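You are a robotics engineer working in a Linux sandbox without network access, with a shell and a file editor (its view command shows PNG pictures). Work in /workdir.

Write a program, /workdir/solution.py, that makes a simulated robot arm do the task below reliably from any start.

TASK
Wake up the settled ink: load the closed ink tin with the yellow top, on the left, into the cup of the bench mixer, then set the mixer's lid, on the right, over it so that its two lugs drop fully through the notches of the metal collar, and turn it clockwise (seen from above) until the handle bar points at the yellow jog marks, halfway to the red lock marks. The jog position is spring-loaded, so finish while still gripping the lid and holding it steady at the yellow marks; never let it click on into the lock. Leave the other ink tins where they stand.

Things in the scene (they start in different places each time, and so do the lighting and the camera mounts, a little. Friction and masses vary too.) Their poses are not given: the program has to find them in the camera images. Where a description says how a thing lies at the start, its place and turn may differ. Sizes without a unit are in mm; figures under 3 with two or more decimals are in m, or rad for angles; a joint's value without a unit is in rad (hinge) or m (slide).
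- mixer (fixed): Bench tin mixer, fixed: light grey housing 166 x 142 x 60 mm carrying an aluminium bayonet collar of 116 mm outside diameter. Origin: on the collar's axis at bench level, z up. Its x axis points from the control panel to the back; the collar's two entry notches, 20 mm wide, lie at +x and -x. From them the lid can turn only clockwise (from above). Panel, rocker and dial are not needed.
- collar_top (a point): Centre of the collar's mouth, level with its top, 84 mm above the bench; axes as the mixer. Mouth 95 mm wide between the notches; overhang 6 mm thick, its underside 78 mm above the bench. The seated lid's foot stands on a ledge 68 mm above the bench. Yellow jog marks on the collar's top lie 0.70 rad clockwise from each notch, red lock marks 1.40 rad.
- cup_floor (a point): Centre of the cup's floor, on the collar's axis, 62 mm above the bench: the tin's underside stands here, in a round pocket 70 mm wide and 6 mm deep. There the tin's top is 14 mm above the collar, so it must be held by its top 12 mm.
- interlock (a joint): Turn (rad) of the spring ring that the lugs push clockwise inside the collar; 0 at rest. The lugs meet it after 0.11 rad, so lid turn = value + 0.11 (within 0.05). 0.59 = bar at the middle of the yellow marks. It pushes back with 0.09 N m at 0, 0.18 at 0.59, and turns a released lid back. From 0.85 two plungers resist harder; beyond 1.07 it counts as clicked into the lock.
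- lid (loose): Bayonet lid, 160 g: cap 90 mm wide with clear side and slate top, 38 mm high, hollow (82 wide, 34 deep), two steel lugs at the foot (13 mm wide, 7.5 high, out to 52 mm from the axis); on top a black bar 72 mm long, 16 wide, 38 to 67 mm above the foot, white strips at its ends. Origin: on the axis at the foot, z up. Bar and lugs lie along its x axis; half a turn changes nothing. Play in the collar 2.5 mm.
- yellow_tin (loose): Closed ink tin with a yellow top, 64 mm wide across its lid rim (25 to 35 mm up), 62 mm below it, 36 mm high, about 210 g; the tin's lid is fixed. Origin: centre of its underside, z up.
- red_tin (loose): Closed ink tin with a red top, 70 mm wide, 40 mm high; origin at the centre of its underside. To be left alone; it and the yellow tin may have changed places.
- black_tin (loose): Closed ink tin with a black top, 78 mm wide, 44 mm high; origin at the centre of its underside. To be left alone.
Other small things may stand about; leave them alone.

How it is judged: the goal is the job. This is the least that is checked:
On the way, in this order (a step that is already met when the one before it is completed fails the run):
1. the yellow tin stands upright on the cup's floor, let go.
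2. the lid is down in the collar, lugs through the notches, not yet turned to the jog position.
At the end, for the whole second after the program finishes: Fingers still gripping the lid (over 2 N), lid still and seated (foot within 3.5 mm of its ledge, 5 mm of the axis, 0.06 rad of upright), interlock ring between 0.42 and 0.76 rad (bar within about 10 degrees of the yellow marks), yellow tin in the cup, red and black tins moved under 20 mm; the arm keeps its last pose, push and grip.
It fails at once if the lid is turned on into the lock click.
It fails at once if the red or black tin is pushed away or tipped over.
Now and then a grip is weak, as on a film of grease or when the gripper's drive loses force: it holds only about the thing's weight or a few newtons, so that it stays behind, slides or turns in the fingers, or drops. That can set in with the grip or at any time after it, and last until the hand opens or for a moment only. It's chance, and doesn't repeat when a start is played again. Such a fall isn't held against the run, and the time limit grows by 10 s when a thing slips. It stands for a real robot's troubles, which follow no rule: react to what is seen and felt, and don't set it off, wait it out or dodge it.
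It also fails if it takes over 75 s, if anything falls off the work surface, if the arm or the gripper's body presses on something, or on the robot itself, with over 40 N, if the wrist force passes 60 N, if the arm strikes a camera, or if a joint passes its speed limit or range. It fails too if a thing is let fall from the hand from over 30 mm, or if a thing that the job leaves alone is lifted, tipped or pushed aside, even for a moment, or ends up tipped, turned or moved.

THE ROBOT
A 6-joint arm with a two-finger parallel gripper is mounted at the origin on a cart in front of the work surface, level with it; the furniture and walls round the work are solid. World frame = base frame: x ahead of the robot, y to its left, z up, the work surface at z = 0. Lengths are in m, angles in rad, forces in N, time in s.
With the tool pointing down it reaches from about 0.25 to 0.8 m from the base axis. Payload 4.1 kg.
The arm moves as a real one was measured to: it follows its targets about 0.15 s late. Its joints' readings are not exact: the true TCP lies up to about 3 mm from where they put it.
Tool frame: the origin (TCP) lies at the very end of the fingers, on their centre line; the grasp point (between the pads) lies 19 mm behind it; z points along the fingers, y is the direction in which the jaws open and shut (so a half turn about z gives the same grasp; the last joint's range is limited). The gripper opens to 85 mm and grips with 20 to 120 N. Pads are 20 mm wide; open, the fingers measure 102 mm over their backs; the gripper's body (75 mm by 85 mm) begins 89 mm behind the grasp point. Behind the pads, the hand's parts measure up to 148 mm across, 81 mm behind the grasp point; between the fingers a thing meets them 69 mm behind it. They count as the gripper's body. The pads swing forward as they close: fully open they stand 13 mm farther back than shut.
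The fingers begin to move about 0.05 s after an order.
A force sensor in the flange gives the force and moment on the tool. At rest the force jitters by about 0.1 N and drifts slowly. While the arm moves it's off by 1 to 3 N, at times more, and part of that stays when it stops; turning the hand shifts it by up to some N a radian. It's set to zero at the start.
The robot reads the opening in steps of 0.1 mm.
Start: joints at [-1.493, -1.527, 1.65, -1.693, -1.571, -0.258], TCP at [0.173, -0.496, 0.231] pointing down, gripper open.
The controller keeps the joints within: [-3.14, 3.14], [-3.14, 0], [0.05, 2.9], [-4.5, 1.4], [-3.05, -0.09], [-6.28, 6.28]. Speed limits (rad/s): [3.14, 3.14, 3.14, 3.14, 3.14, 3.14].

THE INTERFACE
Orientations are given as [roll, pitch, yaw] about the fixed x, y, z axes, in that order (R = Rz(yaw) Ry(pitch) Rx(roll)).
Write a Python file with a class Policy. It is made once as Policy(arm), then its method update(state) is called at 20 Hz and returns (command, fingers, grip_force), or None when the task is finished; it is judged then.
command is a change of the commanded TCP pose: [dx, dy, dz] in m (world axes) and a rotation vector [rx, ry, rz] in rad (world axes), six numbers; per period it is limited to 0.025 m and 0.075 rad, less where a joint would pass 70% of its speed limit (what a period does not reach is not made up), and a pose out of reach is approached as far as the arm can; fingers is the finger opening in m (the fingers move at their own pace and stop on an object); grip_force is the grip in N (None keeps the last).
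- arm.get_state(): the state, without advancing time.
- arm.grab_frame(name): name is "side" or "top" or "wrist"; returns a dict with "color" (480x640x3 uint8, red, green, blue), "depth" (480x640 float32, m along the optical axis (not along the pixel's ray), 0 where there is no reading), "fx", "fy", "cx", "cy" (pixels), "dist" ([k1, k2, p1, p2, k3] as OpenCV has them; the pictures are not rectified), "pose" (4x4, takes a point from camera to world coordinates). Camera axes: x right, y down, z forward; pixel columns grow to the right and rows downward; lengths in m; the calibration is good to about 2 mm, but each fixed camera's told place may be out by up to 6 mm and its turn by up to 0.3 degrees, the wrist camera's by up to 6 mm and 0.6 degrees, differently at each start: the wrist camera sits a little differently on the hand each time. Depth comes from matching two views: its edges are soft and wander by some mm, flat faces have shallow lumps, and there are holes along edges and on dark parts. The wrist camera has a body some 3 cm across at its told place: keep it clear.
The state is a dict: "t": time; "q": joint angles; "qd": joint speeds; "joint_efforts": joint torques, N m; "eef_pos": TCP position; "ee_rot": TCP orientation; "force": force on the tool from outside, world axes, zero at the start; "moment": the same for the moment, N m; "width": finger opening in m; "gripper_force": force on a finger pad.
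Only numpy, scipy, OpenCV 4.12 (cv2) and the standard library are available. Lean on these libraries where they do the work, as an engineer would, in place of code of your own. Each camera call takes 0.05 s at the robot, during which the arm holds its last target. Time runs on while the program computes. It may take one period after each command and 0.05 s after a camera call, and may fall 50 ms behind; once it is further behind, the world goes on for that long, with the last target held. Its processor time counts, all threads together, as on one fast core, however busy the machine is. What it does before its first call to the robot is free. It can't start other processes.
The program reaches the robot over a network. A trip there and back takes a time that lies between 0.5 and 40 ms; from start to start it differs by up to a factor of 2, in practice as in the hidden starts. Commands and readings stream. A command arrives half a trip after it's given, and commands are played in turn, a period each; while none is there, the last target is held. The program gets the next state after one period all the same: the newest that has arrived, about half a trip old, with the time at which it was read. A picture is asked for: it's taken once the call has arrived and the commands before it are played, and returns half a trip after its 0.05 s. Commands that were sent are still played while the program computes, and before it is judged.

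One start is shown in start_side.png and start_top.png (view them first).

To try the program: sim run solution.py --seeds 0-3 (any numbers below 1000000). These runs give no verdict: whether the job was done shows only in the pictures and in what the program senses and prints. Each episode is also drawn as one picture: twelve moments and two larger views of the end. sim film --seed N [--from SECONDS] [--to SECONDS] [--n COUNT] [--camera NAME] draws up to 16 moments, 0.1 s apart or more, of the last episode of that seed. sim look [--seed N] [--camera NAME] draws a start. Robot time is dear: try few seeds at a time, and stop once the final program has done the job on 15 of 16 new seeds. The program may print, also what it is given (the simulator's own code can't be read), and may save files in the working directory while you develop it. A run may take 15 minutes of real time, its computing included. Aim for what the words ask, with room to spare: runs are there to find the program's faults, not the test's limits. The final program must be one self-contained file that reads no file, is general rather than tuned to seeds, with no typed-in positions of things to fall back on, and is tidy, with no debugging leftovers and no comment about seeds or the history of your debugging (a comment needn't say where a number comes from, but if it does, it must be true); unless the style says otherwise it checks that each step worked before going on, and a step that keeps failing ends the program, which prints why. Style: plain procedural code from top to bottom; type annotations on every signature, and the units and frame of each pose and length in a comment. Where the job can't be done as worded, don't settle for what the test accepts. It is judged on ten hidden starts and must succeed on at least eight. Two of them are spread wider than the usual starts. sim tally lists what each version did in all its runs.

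View /workdir/start_side.png

View /workdir/start_top.png

```bash
cd /workdir; ls -la; sim --help; sim run --help; sim film --help; sim look --help; nproc; python3 -c "import cv2,scipy,numpy;print(cv2.__version__,scipy.__version__,numpy.__version__)"
```

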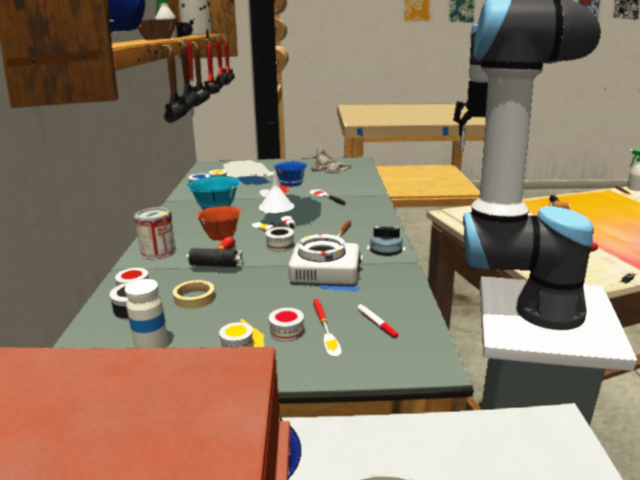

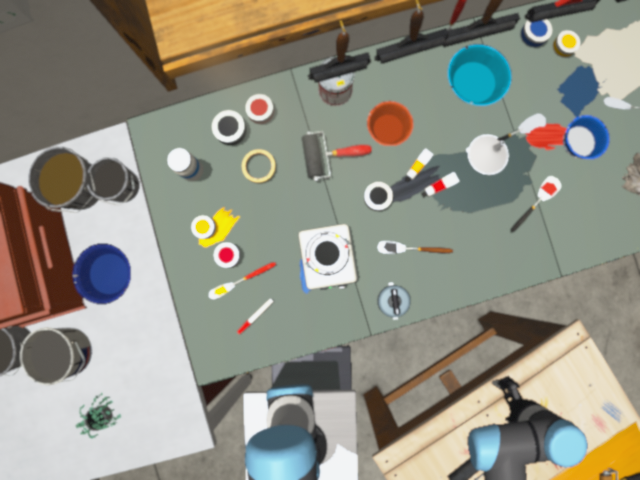

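```text
total 748
drwxr-xr-x  3 agent agent   4096 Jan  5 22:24 .
drwxr-xr-x 23 root  root    4096 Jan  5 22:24 ..
drwxr-xr-x  2 agent agent   4096 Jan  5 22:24 pics
-rw-r--r--  1 agent agent 381858 Jan  1  1970 start_side.png
-rw-r--r--  1 agent agent 366131 Jan  1  1970 start_top.png
usage: sim [-h] {run,look,film,tally} ...

positional arguments:
  {run,look,film,tally}

options:
  -h, --help            show this help message and exit
usage: sim run [-h] [--seeds SEEDS] [--film] program

positional arguments:
  program

options:
  -h, --help     show this help message and exit
  --seeds SEEDS
  --film
usage: sim film [-h] [--seed SEED] [--from START] [--to STOP] [--n N]
                [--camera CAMERA]

options:
  -h, --help       show this help message and exit
  --seed SEED
  --from START
  --to STOP
  --n N
  --camera CAMERA
usage: sim look [-h] [--seed SEED] [--camera CAMERA]

options:
  -h, --help       show this help message and exit
  --seed SEED
  --camera CAMERA
4
4.12.0 1.16.1 2.3.5
```

```bash
cd /workdir; mkdir -p d; cat > cap.py <<'E'
import numpy as np, pickle, glob
class Policy:
    def __init__(s, arm):
        s.arm=arm
    def update(s, st):
        fr={n:s.arm.grab_frame(n) for n in ("top","side","wrist")}
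        fr['state']=st
        key="%06d"%(abs(fr['top']['pose'][0,3])*1e6%1e6)
        pickle.dump(fr,open(f'/workdir/d/s_{key}.pkl','wb'))
        print(key)
        np.set_printoptions(precision=4,suppress=True)
        print(st)
        for n in ("top","side","wrist"):
            print(n,{k:v for k,v in fr[n].items() if k not in('color','depth')})
        return None
E
sim run cap.py --seeds 0-5; ls d pics
```

```text
seed 0: ran (1.47 s)
  peaks (forces smoothed over 0.04 s; joint_speed as a share of its limit): {'wrist_N': 0.02, 'joint_speed': 0.0}
  printed:
    479855
    {'t': 0.0, 'q': array([-1.4931, -1.5271,  1.6496, -1.6932, -1.5708, -0.2581]), 'qd': array([ 0.0009,  0.    , -0.0009, -0.0008,  0.    , -0.0002]), 'joint_efforts': array([  0.0351, -24.8606, -22.9461,  -2.5589,  -0.0021,   0.0171]), 'eef_pos': array([ 0.173 , -0.4957,  0.2312]), 'ee_rot': array([-3.1416,  0.0001, -1.235 ]), 'force': array([0., 0., 0.]), 'moment': array([-0.    , -0.0006,  0.0004]), 'gripper_force': 0.0, 'width': 0.085412}
    top {'fx': 500.6539531949096, 'fy': 500.6539531949096, 'cx': 319.6977598139821, 'cy': 244.54273862993912, 'dist': array([-0.1018,  0.    ,  0.    ,  0.    ,  0.    ]), 'pose': array([[ 0.0027, -0.9982,  0.0605,  0.4799],
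           [-1.    , -0.0028, -0.0013, -0.0719],
           [ 0.0015, -0.0605, -0.9982,  1.4274],
           [ 0.    ,  0.    ,  0.    ,  1.    ]])}
    side {'fx': 535.6603633069562, 'fy': 535.6603633069562, 'cx': 318.7738696285875, 'cy': 242.0622237320496, 'dist': array([-0.1499,  0.    ,  0.    ,  0.    ,  0.    ]), 'pose': array([[-0.9709, -0.0769,  0.2269,  0.2403],
           [-0.2392,  0.3643, -0.9   ,  1.0985],
           [-0.0134, -0.9281, -0.3721,  0.5736],
           [ 0.    ,  0.    ,  0.    ,  1.    ]])}
    wrist {'fx': 348.52619571524934, 'fy': 348.52619571524934, 'cx': 313.43158334197307, 'cy': 246.63532863263663, 'dist': array([-0.06,  0.  ,  0.  ,  0.  ,  0.  ]), 'pose': array([[-0.944 , -0.3205, -0.0785,  0.1898],
           [-0.33  ,  0.9165,  0.2263, -0.5656],
           [-0.0006,  0.2395, -0.9709,  0.4201],
           [ 0.    ,  0.    ,  0.    ,  1.    ]])}
seed 1: ran (1.47 s)
  peaks (forces smoothed over 0.04 s; joint_speed as a share of its limit): {'wrist_N': 0.02, 'joint_speed': 0.0}
  printed:
    479631
    {'t': 0.0, 'q': array([-1.4931, -1.5271,  1.6496, -1.6932, -1.5708, -0.2581]), 'qd': array([ 0.0002,  0.0005, -0.0007, -0.0004,  0.002 ,  0.0007]), 'joint_efforts': array([  0.0444, -24.9168, -22.9249,  -2.5525,   0.0453,   0.0399]), 'eef_pos': array([ 0.173 , -0.4957,  0.2312]), 'ee_rot': array([-3.1416,  0.0001, -1.235 ]), 'force': array([0., 0., 0.]), 'moment': array([0.007 , 0.0046, 0.0026]), 'gripper_force': 0.0, 'width': 0.085412}
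    top {'fx': 500.6539531949096, 'fy': 500.6539531949096, 'cx': 319.6977598139821, 'cy': 244.54273862993912, 'dist': array([-0.1018,  0.    ,  0.    ,  0.    ,  0.    ]), 'pose': array([[-0.0193, -0.9991,  0.0366,  0.4796],
           [-0.9998,  0.0191, -0.0063, -0.0825],
           [ 0.0055, -0.0367, -0.9993,  1.4229],
           [ 0.    ,  0.    ,  0.    ,  1.    ]])}
    side {'fx': 535.6603633069562, 'fy': 535.6603633069562, 'cx': 318.7738696285875, 'cy': 242.0622237320496, 'dist': array([-0.1499,  0.    ,  0.    ,  0.    ,  0.    ]), 'pose': array([[-0.9749, -0.0804,  0.2079,  0.2579],
           [-0.2227,  0.3825, -0.8967,  1.1035],
           [-0.0074, -0.9204, -0.3908,  0.5968],
           [ 0.    ,  0.    ,  0.    ,  1.    ]])}
    wrist {'fx': 348.52619571524934, 'fy': 348.52619571524934, 'cx': 313.43158334197307, 'cy': 246.63532863263663, 'dist': array([-0.06,  0.  ,  0.  ,  0.  ,  0.  ]), 'pose': array([[-0.944 , -0.3205, -0.0785,  0.1898],
           [-0.33  ,  0.9165,  0.2263, -0.5656],
           [-0.0006,  0.2395, -0.9709,  0.4201],
           [ 0.    ,  0.    ,  0.    ,  1.    ]])}
seed 2: ran (1.48 s)
  peaks (forces smoothed over 0.04 s; joint_speed as a share of its limit): {'wrist_N': 0.02, 'joint_speed': 0.0}
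  printed:
    465903
    {'t': 0.0, 'q': array([-1.4931, -1.5271,  1.6496, -1.6932, -1.5708, -0.2581]), 'qd': array([ 0.0001, -0.0001,  0.0008, -0.    ,  0.0015, -0.001 ]), 'joint_efforts': array([  0.0352, -24.9546, -22.9478,  -2.5597,   0.0018,  -0.0309]), 'eef_pos': array([ 0.173 , -0.4957,  0.2312]), 'ee_rot': array([-3.1416,  0.0001, -1.235 ]), 'force': array([0., 0., 0.]), 'moment': array([-0.0001,  0.001 ,  0.0008]), 'gripper_force': 0.0, 'width': 0.085412}
    top {'fx': 500.6539531949096, 'fy': 500.6539531949096, 'cx': 319.6977598139821, 'cy': 244.54273862993912, 'dist': array([-0.1018,  0.    ,  0.    ,  0.    ,  0.    ]), 'pose': array([[-0.0294, -0.9979,  0.0582,  0.4659],
           [-0.9996,  0.0296,  0.0029, -0.0901],
           [-0.0046, -0.0581, -0.9983,  1.4518],
           [ 0.    ,  0.    ,  0.    ,  1.    ]])}
    side {'fx': 535.6603633069562, 'fy': 535.6603633069562, 'cx': 318.7738696285875, 'cy': 242.0622237320496, 'dist': array([-0.1499,  0.    ,  0.    ,  0.    ,  0.    ]), 'pose': array([[-0.9704, -0.0713,  0.2307,  0.2629],
           [-0.2403,  0.3791, -0.8936,  1.0985],
           [-0.0238, -0.9226, -0.385 ,  0.5919],
           [ 0.    ,  0.    ,  0.    ,  1.    ]])}
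    wrist {'fx': 348.52619571524934, 'fy': 348.52619571524934, 'cx': 313.43158334197307, 'cy': 246.63532863263663, 'dist': array([-0.06,  0.  ,  0.  ,  0.  ,  0.  ]), 'pose': array([[-0.944 , -0.3205, -0.0785,  0.1898],
           [-0.33  ,  0.9165,  0.2263, -0.5656],
           [-0.0006,  0.2395, -0.9709,  0.4201],
           [ 0.    ,  0.    ,  0.    ,  1.    ]])}
seed 3: ran (1.47 s)
  peaks (forces smoothed over 0.04 s; joint_speed as a share of its limit): {'wrist_N': 0.02, 'joint_speed': 0.0}
  printed:
    481153
    {'t': 0.0, 'q': array([-1.4931, -1.5271,  1.6496, -1.6932, -1.5708, -0.2581]), 'qd': array([-0.0001,  0.0008,  0.0003,  0.0002,  0.0007, -0.0007]), 'joint_efforts': array([ -0.0007, -25.0181, -22.9575,  -2.5116,   0.0221,  -0.0062]), 'eef_pos': array([ 0.173 , -0.4957,  0.2312]), 'ee_rot': array([-3.1415,  0.0001, -1.235 ]), 'force': array([0., 0., 0.]), 'moment': array([-0.0055,  0.0009,  0.0042]), 'gripper_force': 0.0, 'width': 0.085412}
    top {'fx': 500.6539531949096, 'fy': 500.6539531949096, 'cx': 319.6977598139821, 'cy': 244.54273862993912, 'dist': array([-0.1018,  0.    ,  0.    ,  0.    ,  0.    ]), 'pose': array([[-0.0125, -0.9989,  0.0442,  0.4812],
           [-0.9999,  0.0126,  0.0023, -0.0905],
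           [-0.0029, -0.0442, -0.999 ,  1.4467],
           [ 0.    ,  0.    ,  0.    ,  1.    ]])}
    side {'fx': 535.6603633069562, 'fy': 535.6603633069562, 'cx': 318.7738696285875, 'cy': 242.0622237320496, 'dist': array([-0.1499,  0.    ,  0.    ,  0.    ,  0.    ]), 'pose': array([[-0.9629, -0.1275,  0.2377,  0.2399],
           [-0.2685,  0.3688, -0.8899,  1.096 ],
           [ 0.0258, -0.9207, -0.3894,  0.5886],
           [ 0.    ,  0.    ,  0.    ,  1.    ]])}
    wrist {'fx': 348.52619571524934, 'fy': 348.52619571524934, 'cx': 313.43158334197307, 'cy': 246.63532863263663, 'dist': array([-0.06,  0.  ,  0.  ,  0.  ,  0.  ]), 'pose': array([[-0.944 , -0.3205, -0.0785,  0.1898],
           [-0.33  ,  0.9165,  0.2263, -0.5656],
           [-0.0006,  0.2395, -0.9709,  0.4201],
           [ 0.    ,  0.    ,  0.    ,  1.    ]])}
seed 4: ran (1.47 s)
  peaks (forces smoothed over 0.04 s; joint_speed as a share of its limit): {'wrist_N': 0.02, 'joint_speed': 0.0}
  printed:
    481821
    {'t': 0.0, 'q': array([-1.4931, -1.5271,  1.6496, -1.6932, -1.5708, -0.2581]), 'qd': array([ 0.0003,  0.0006, -0.0001, -0.0008,  0.0004,  0.    ]), 'joint_efforts': array([  0.0278, -24.9879, -22.9577,  -2.5427,  -0.0365,  -0.0235]), 'eef_pos': array([ 0.173 , -0.4957,  0.2312]), 'ee_rot': array([-3.1416,  0.0001, -1.235 ]), 'force': array([0., 0., 0.]), 'moment': array([ 0.001 , -0.0018,  0.0085]), 'gripper_force': 0.0, 'width': 0.085412}
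    top {'fx': 500.6539531949096, 'fy': 500.6539531949096, 'cx': 319.6977598139821, 'cy': 244.54273862993912, 'dist': array([-0.1018,  0.    ,  0.    ,  0.    ,  0.    ]), 'pose': array([[-0.0329, -0.9975,  0.0625,  0.4818],
           [-0.9994,  0.0325, -0.0083, -0.0843],
           [ 0.0062, -0.0628, -0.998 ,  1.4195],
           [ 0.    ,  0.    ,  0.    ,  1.    ]])}
    side {'fx': 535.6603633069562, 'fy': 535.6603633069562, 'cx': 318.7738696285875, 'cy': 242.0622237320496, 'dist': array([-0.1499,  0.    ,  0.    ,  0.    ,  0.    ]), 'pose': array([[-0.9647, -0.1212,  0.2337,  0.2469],
           [-0.2621,  0.3581, -0.8961,  1.1048],
           [ 0.025 , -0.9258, -0.3772,  0.5973],
           [ 0.    ,  0.    ,  0.    ,  1.    ]])}
    wrist {'fx': 348.52619571524934, 'fy': 348.52619571524934, 'cx': 313.43158334197307, 'cy': 246.63532863263663, 'dist': array([-0.06,  0.  ,  0.  ,  0.  ,  0.  ]), 'pose': array([[-0.944 , -0.3205, -0.0785,  0.1898],
           [-0.33  ,  0.9165,  0.2263, -0.5656],
           [-0.0006,  0.2395, -0.9709,  0.4201],
           [ 0.    ,  0.    ,  0.    ,  1.    ]])}
seed 5: ran (1.47 s)
  peaks (forces smoothed over 0.04 s; joint_speed as a share of its limit): {'wrist_N': 0.02, 'joint_speed': 0.0}
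  printed:
    456240
    {'t': 0.0, 'q': array([-1.4931, -1.5271,  1.6496, -1.6932, -1.5708, -0.2581]), 'qd': array([ 0.0007,  0.0014, -0.0003, -0.0013,  0.0012, -0.0002]), 'joint_efforts': array([  0.032 , -25.0665, -23.0006,  -2.5229,  -0.048 ,   0.0199]), 'eef_pos': array([ 0.173 , -0.4957,  0.2312]), 'ee_rot': array([-3.1416,  0.0001, -1.235 ]), 'force': array([0., 0., 0.]), 'moment': array([-0.0082, -0.0029, -0.0007]), 'gripper_force': 0.0, 'width': 0.085412}
    top {'fx': 500.6539531949096, 'fy': 500.6539531949096, 'cx': 319.6977598139821, 'cy': 244.54273862993912, 'dist': array([-0.1018,  0.    ,  0.    ,  0.    ,  0.    ]), 'pose': array([[-0.0199, -0.9975,  0.0685,  0.4562],
           [-0.9998,  0.0197, -0.0037, -0.0842],
           [ 0.0024, -0.0686, -0.9976,  1.4495],
           [ 0.    ,  0.    ,  0.    ,  1.    ]])}
    side {'fx': 535.6603633069562, 'fy': 535.6603633069562, 'cx': 318.7738696285875, 'cy': 242.0622237320496, 'dist': array([-0.1499,  0.    ,  0.    ,  0.    ,  0.    ]), 'pose': array([[-0.9749, -0.0681,  0.212 ,  0.2688],
           [-0.2218,  0.3854, -0.8957,  1.0933],
           [-0.0207, -0.9202, -0.3909,  0.5827],
           [ 0.    ,  0.    ,  0.    ,  1.    ]])}
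    wrist {'fx': 348.52619571524934, 'fy': 348.52619571524934, 'cx': 313.43158334197307, 'cy': 246.63532863263663, 'dist': array([-0.06,  0.  ,  0.  ,  0.  ,  0.  ]), 'pose': array([[-0.944 , -0.3205, -0.0785,  0.1898],
           [-0.33  ,  0.9165,  0.2263, -0.5656],
           [-0.0006,  0.2395, -0.9709,  0.4201],
           [ 0.    ,  0.    ,  0.    ,  1.    ]])}
6 run
d:
s_456240.pkl
s_465903.pkl
s_479631.pkl
s_479855.pkl
s_481153.pkl
s_481821.pkl

pics:
```

```bash
cd /workdir; cat > v.py <<'E'
import numpy as np,pickle,glob,cv2
def cloud(f):
    K=np.array([[f['fx'],0,f['cx']],[0,f['fy'],f['cy']],[0,0,1]])
    u,v=np.meshgrid(np.arange(640.),np.arange(480.))
    n=cv2.undistortPoints(np.stack([u,v],-1).reshape(-1,1,2),K,f['dist']).reshape(480,640,2)
    p=np.dstack([n,np.ones((480,640))])*f['depth'][...,None]
    P=p@f['pose'][:3,:3].T+f['pose'][:3,3]
    P[f['depth']==0]=np.nan
    return P
def hm(f,lo=-.01,hi=.1):
    z=cloud(f)[...,2]
    im=cv2.applyColorMap((np.clip((np.nan_to_num(z)-lo)/(hi-lo),0,1)*255).astype('u1'),cv2.COLORMAP_TURBO);im[np.isnan(z)]=0
    return im
if __name__=='__main__':
    rows=[]
    for k in "479855 479631 465903 481153 481821 456240".split():
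        f=pickle.load(open(f'd/s_{k}.pkl','rb'))['top']
        rows.append(np.hstack([f['color'][20:400,120:620,::-1],hm(f)[20:400,120:620]]))
    cv2.imwrite('a.png',np.vstack([np.hstack(rows[i:i+2]) for i in (0,2,4)]))
E
python3 v.py
```

View /workdir/a.png

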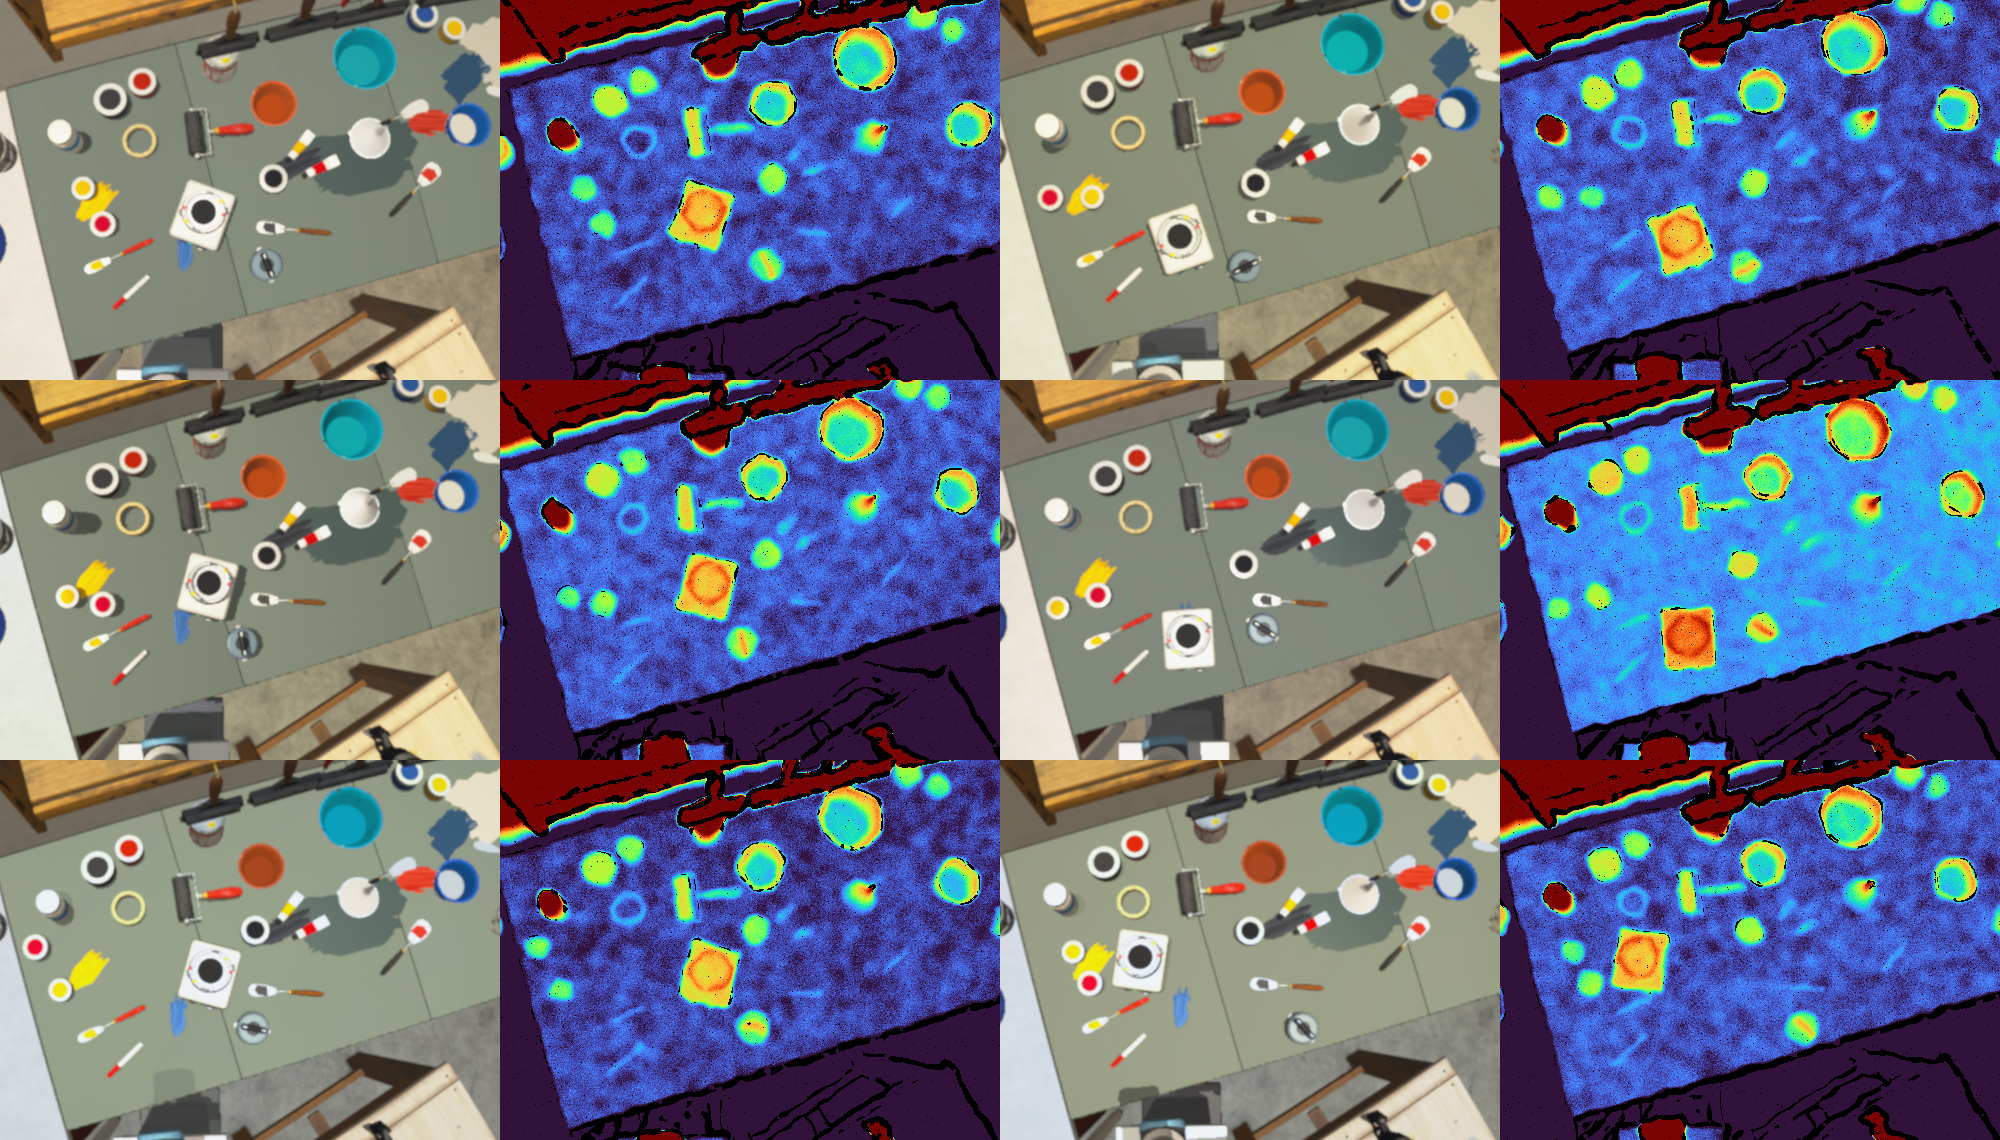

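```bash
cd /workdir; cat > t.py <<'E'
from v import *
for k,pts in (("479855",[(203,211),(83,188),(266,265)]),("481153",[(188,256),(57,228),(262,249)])):
    f=pickle.load(open(f'd/s_{k}.pkl','rb'))['top'];P=cloud(f)
    for u,v in pts: print(k,np.nanmedian(P[v+18:v+23,u+118:u+123].reshape(-1,3),0))
E
python3 t.py
```

```text
479855 [ 0.59997545 -0.08254955  0.06026034]
479855 [0.66624771 0.25508595 0.03597615]
479855 [ 0.45253296 -0.25509737  0.05735558]
481153 [ 0.45620788 -0.0542156   0.07594381]
481153 [0.53871305 0.31795755 0.03953288]
481153 [ 0.47269235 -0.25700844  0.07507314]
```

```bash
cd /workdir; cat > cap2.py <<'E'
import numpy as np, pickle
from scipy.spatial.transform import Rotation as R
np.set_printoptions(precision=4,suppress=True,linewidth=200)
class Policy:
    def __init__(s, arm):
        s.arm=arm; s.g=s.run(); s.log=[]; s.fr={}
    def update(s, st):
        s.st=st; s.log.append(st)
        return next(s.g,None)
    def mv(s,p,yaw,T=None,w=8):
        p=np.array(p);d=p-s.p;dy=yaw-s.y
        T=T or max(np.linalg.norm(d)/.2,abs(dy)/.75,.8);n=int(T*20)
        u=np.linspace(0,1,n+1);u=np.diff(10*u**3-15*u**4+6*u**5)
        for a in u: yield np.r_[d*a,0,0,dy*a],s.w,40
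        s.p=p;s.y=yaw
        for i in range(w): yield np.zeros(6),s.w,40
        print(round(s.st['t'],2),s.st['eef_pos']-p,s.st['ee_rot'],s.st['q'],s.st['force'],s.st['moment'],s.st['width'])
    def snap(s,n):
        s.fr[n]=s.arm.grab_frame('wrist');s.fr[n]['st']=s.arm.get_state()
    def run(s):
        s.p=s.st['eef_pos'].copy();s.y=s.st['ee_rot'][2];s.w=.085
        yield from s.mv([.4525,-.255,.13],-1.57);s.snap('lid')
        for i,y in enumerate((-1.57,0,1.57)):
            yield from s.mv([.6,-.0825,.15],y);s.snap(f'm{i}')
        yield from s.mv([.666,.255,.15],1.57);s.snap('t0')
        yield from s.mv([.666,.255,.10],1.57);s.snap('t1')
        yield from s.mv([.58,.09,.12],1.57)
        for w,z in ((.064,.0),(.016,.006)):
            s.w=w
            yield from s.mv([.58,.09,.012],1.57)
            f0=s.st['force'][2]
            while s.st['force'][2]-f0<4 and s.p[2]>-.02:
                s.p[2]-=.0002; yield np.array([0,0,-.0002,0,0,0]),w,40
            for i in range(10):
                print(w,s.p[2].round(4),s.st['eef_pos'],s.st['force'],s.st['width'],s.st['gripper_force'])
                yield np.zeros(6),w,40
            yield from s.mv([.58,.09,.02],1.57)
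        pickle.dump((s.fr,s.log),open('/workdir/d/w0.pkl','wb'))
E
sim run cap2.py --seeds 0; cat > t.py <<'E'
from v import *
fr,log=pickle.load(open('d/w0.pkl','rb'))
r=[np.vstack([f['color'][...,::-1],hm(f)]) for f in fr.values()]
cv2.imwrite('a.png',np.hstack(r[:3]));cv2.imwrite('b.png',np.hstack(r[3:]))
E
python3 t.py
```

View /workdir/a.png

View /workdir/b.png

```text
seed 0: ran (28.07 s)
  peaks (forces smoothed over 0.04 s; joint_speed as a share of its limit): {'wrist_N': 15.76, 'joint_speed': 0.45}
  printed:
    2.3 [-0. -0. -0.] [ 3.1416  0.0001 -1.57  ] [-0.7742 -1.4796  1.8659 -1.9571 -1.5707  0.7958] [ 1.4797 -0.5852 -0.4506] [-0.0302 -0.0484 -0.0028] 0.08501900000000001
    3.87 [-0. -0. -0.] [ 3.1416  0.0001 -1.57  ] [-0.3599 -1.2958  1.5896 -1.8645 -1.5707  1.2101] [ 1.6963 -1.1605 -0.5173] [-0.0326 -0.0733 -0.009 ] 0.08501900000000001
    6.38 [ 0. -0.  0.] [-3.1416  0.0001 -0.0001] [-0.3597 -1.2957  1.5894 -1.8644 -1.5708 -0.3597] [-7.4262 -3.264  -0.4661] [-0.1147  0.2453  0.0599] 0.08501900000000001
    8.89 [ 0. -0.  0.] [-3.1416  0.0001  1.5699] [-0.3597 -1.2957  1.5895 -1.8645 -1.5709 -1.9296] [ -5.0553 -12.6943  -0.0512] [-0.4281  0.1638  0.1312] 0.08501900000000001
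    11.05 [ 0. -0. -0.] [-3.1416  0.0001  1.57  ] [ 0.1767 -1.0405  1.2229 -1.7532 -1.5709 -1.3934] [ -4.8344 -12.6667  -0.007 ] [-0.4338  0.1485  0.1323] 0.08501900000000001
    12.31 [ 0. -0.  0.] [-3.1416  0.0001  1.57  ] [ 0.1767 -1.0112  1.308  -1.8675 -1.5709 -1.3933] [ -4.8891 -12.4128   0.3103] [-0.4313  0.1479  0.1315] 0.08501900000000001
    13.67 [0. 0. 0.] [3.1416 0.0001 1.5699] [-0.0763 -1.315   1.6956 -1.9514 -1.5709 -1.6462] [ -4.4723 -11.9037  -0.2025] [-0.4196  0.1527  0.1276] 0.08501900000000001
    14.87 [-0.  0.  0.] [-3.1415  0.0001  1.57  ] [-0.0763 -1.1876  1.8355 -2.2187 -1.5709 -1.6463] [ -4.8148 -12.2038   0.007 ] [-0.4323  0.1459  0.1235] 0.064059
    0.064 -0.0058 [ 0.5801  0.09   -0.005 ] [ -7.7346 -12.2812   6.8931] 0.064059 3.402976213255897
    0.064 -0.0058 [ 0.5801  0.09   -0.005 ] [ -9.676  -12.3997  10.3933] 0.064059 5.124200660793576
    0.064 -0.0058 [ 0.5802  0.09   -0.005 ] [-10.535  -12.4841  12.8992] 0.064059 6.232099821791053
    0.064 -0.0058 [ 0.5802  0.09   -0.005 ] [-11.2812 -12.3933  13.6805] 0.064059 6.707945482630748
    0.064 -0.0058 [ 0.5802  0.09   -0.0051] [-11.2415 -12.3138  14.2394] 0.064059 6.919811597617809
    0.064 -0.0058 [ 0.5802  0.09   -0.0051] [-11.3057 -12.5538  14.4793] 0.064059 7.0186991861555725
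    0.064 -0.0058 [ 0.5802  0.09   -0.0051] [-11.3422 -12.3356  14.5066] 0.064059 7.065833200758789
    0.064 -0.0058 [ 0.5802  0.09   -0.0051] [-11.6488 -12.1702  14.3143] 0.064059 7.0875103084836155
    0.064 -0.0058 [ 0.5802  0.09   -0.0051] [-11.528  -12.3156  14.7126] 0.064059 7.100457357591949
    0.064 -0.0058 [ 0.5802  0.09   -0.0051] [-11.2798 -12.3025  14.4494] 0.064059 7.108777811808977
    21.02 [ 0. -0. -0.] [-3.1416  0.0001  1.57  ] [-0.0763 -1.1991  1.8276 -2.1993 -1.5709 -1.6463] [ -4.9281 -12.1533  -0.2498] [-0.4194  0.1397  0.1274] 0.064059
    22.22 [ 0. -0.  0.] [-3.1416  0.0001  1.57  ] [-0.0763 -1.1875  1.8356 -2.2188 -1.5709 -1.6463] [ -4.5806 -12.2949   0.5211] [-0.4164  0.1559  0.1263] 0.015982000000000003
    0.016 0.0006 [0.5801 0.09   0.0014] [ -7.3688 -12.0946   6.6419] 0.015982000000000003 3.1152413999370765
    0.016 0.0006 [0.5801 0.09   0.0013] [ -9.2339 -12.5975   9.9232] 0.015982000000000003 4.778877988992463
    0.016 0.0006 [0.5801 0.09   0.0013] [-10.248  -12.2447  11.7559] 0.015982000000000003 5.8298183465296916
    0.016 0.0006 [0.5801 0.09   0.0013] [-10.7135 -12.4208  13.019 ] 0.015982000000000003 6.2832846321771285
    0.016 0.0006 [0.5801 0.09   0.0013] [-11.0063 -12.475   13.0338] 0.015982000000000003 6.4855294724202395
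    0.016 0.0006 [0.5801 0.09   0.0013] [-11.0642 -12.3491  13.3752] 0.015982000000000003 6.578532283874665
    0.016 0.0006 [0.5801 0.09   0.0013] [-11.3406 -12.3051  13.4512] 0.015982000000000003 6.621135510022214
    0.016 0.0006 [0.5802 0.09   0.0013] [-11.1507 -12.3052  13.5774] 0.015982000000000003 6.644340791735885
    0.016 0.0006 [0.5801 0.09   0.0013] [-11.2338 -12.3647  13.5659] 0.015982000000000003 6.653727438033457
    0.016 0.0006 [0.5801 0.09   0.0013] [-11.2513 -12.0984  13.4394] 0.015982000000000003 6.659978982015673
    26.77 [-0. -0. -0.] [-3.1416  0.0001  1.57  ] [-0.0763 -1.1991  1.8276 -2.1993 -1.5709 -1.6463] [ -4.75   -12.7381  -0.7181] [-0.4345  0.1453  0.1322] 0.015982000000000003
seed 0 drawn, picture: /workdir/pics/film_7_0.png
1 run
```

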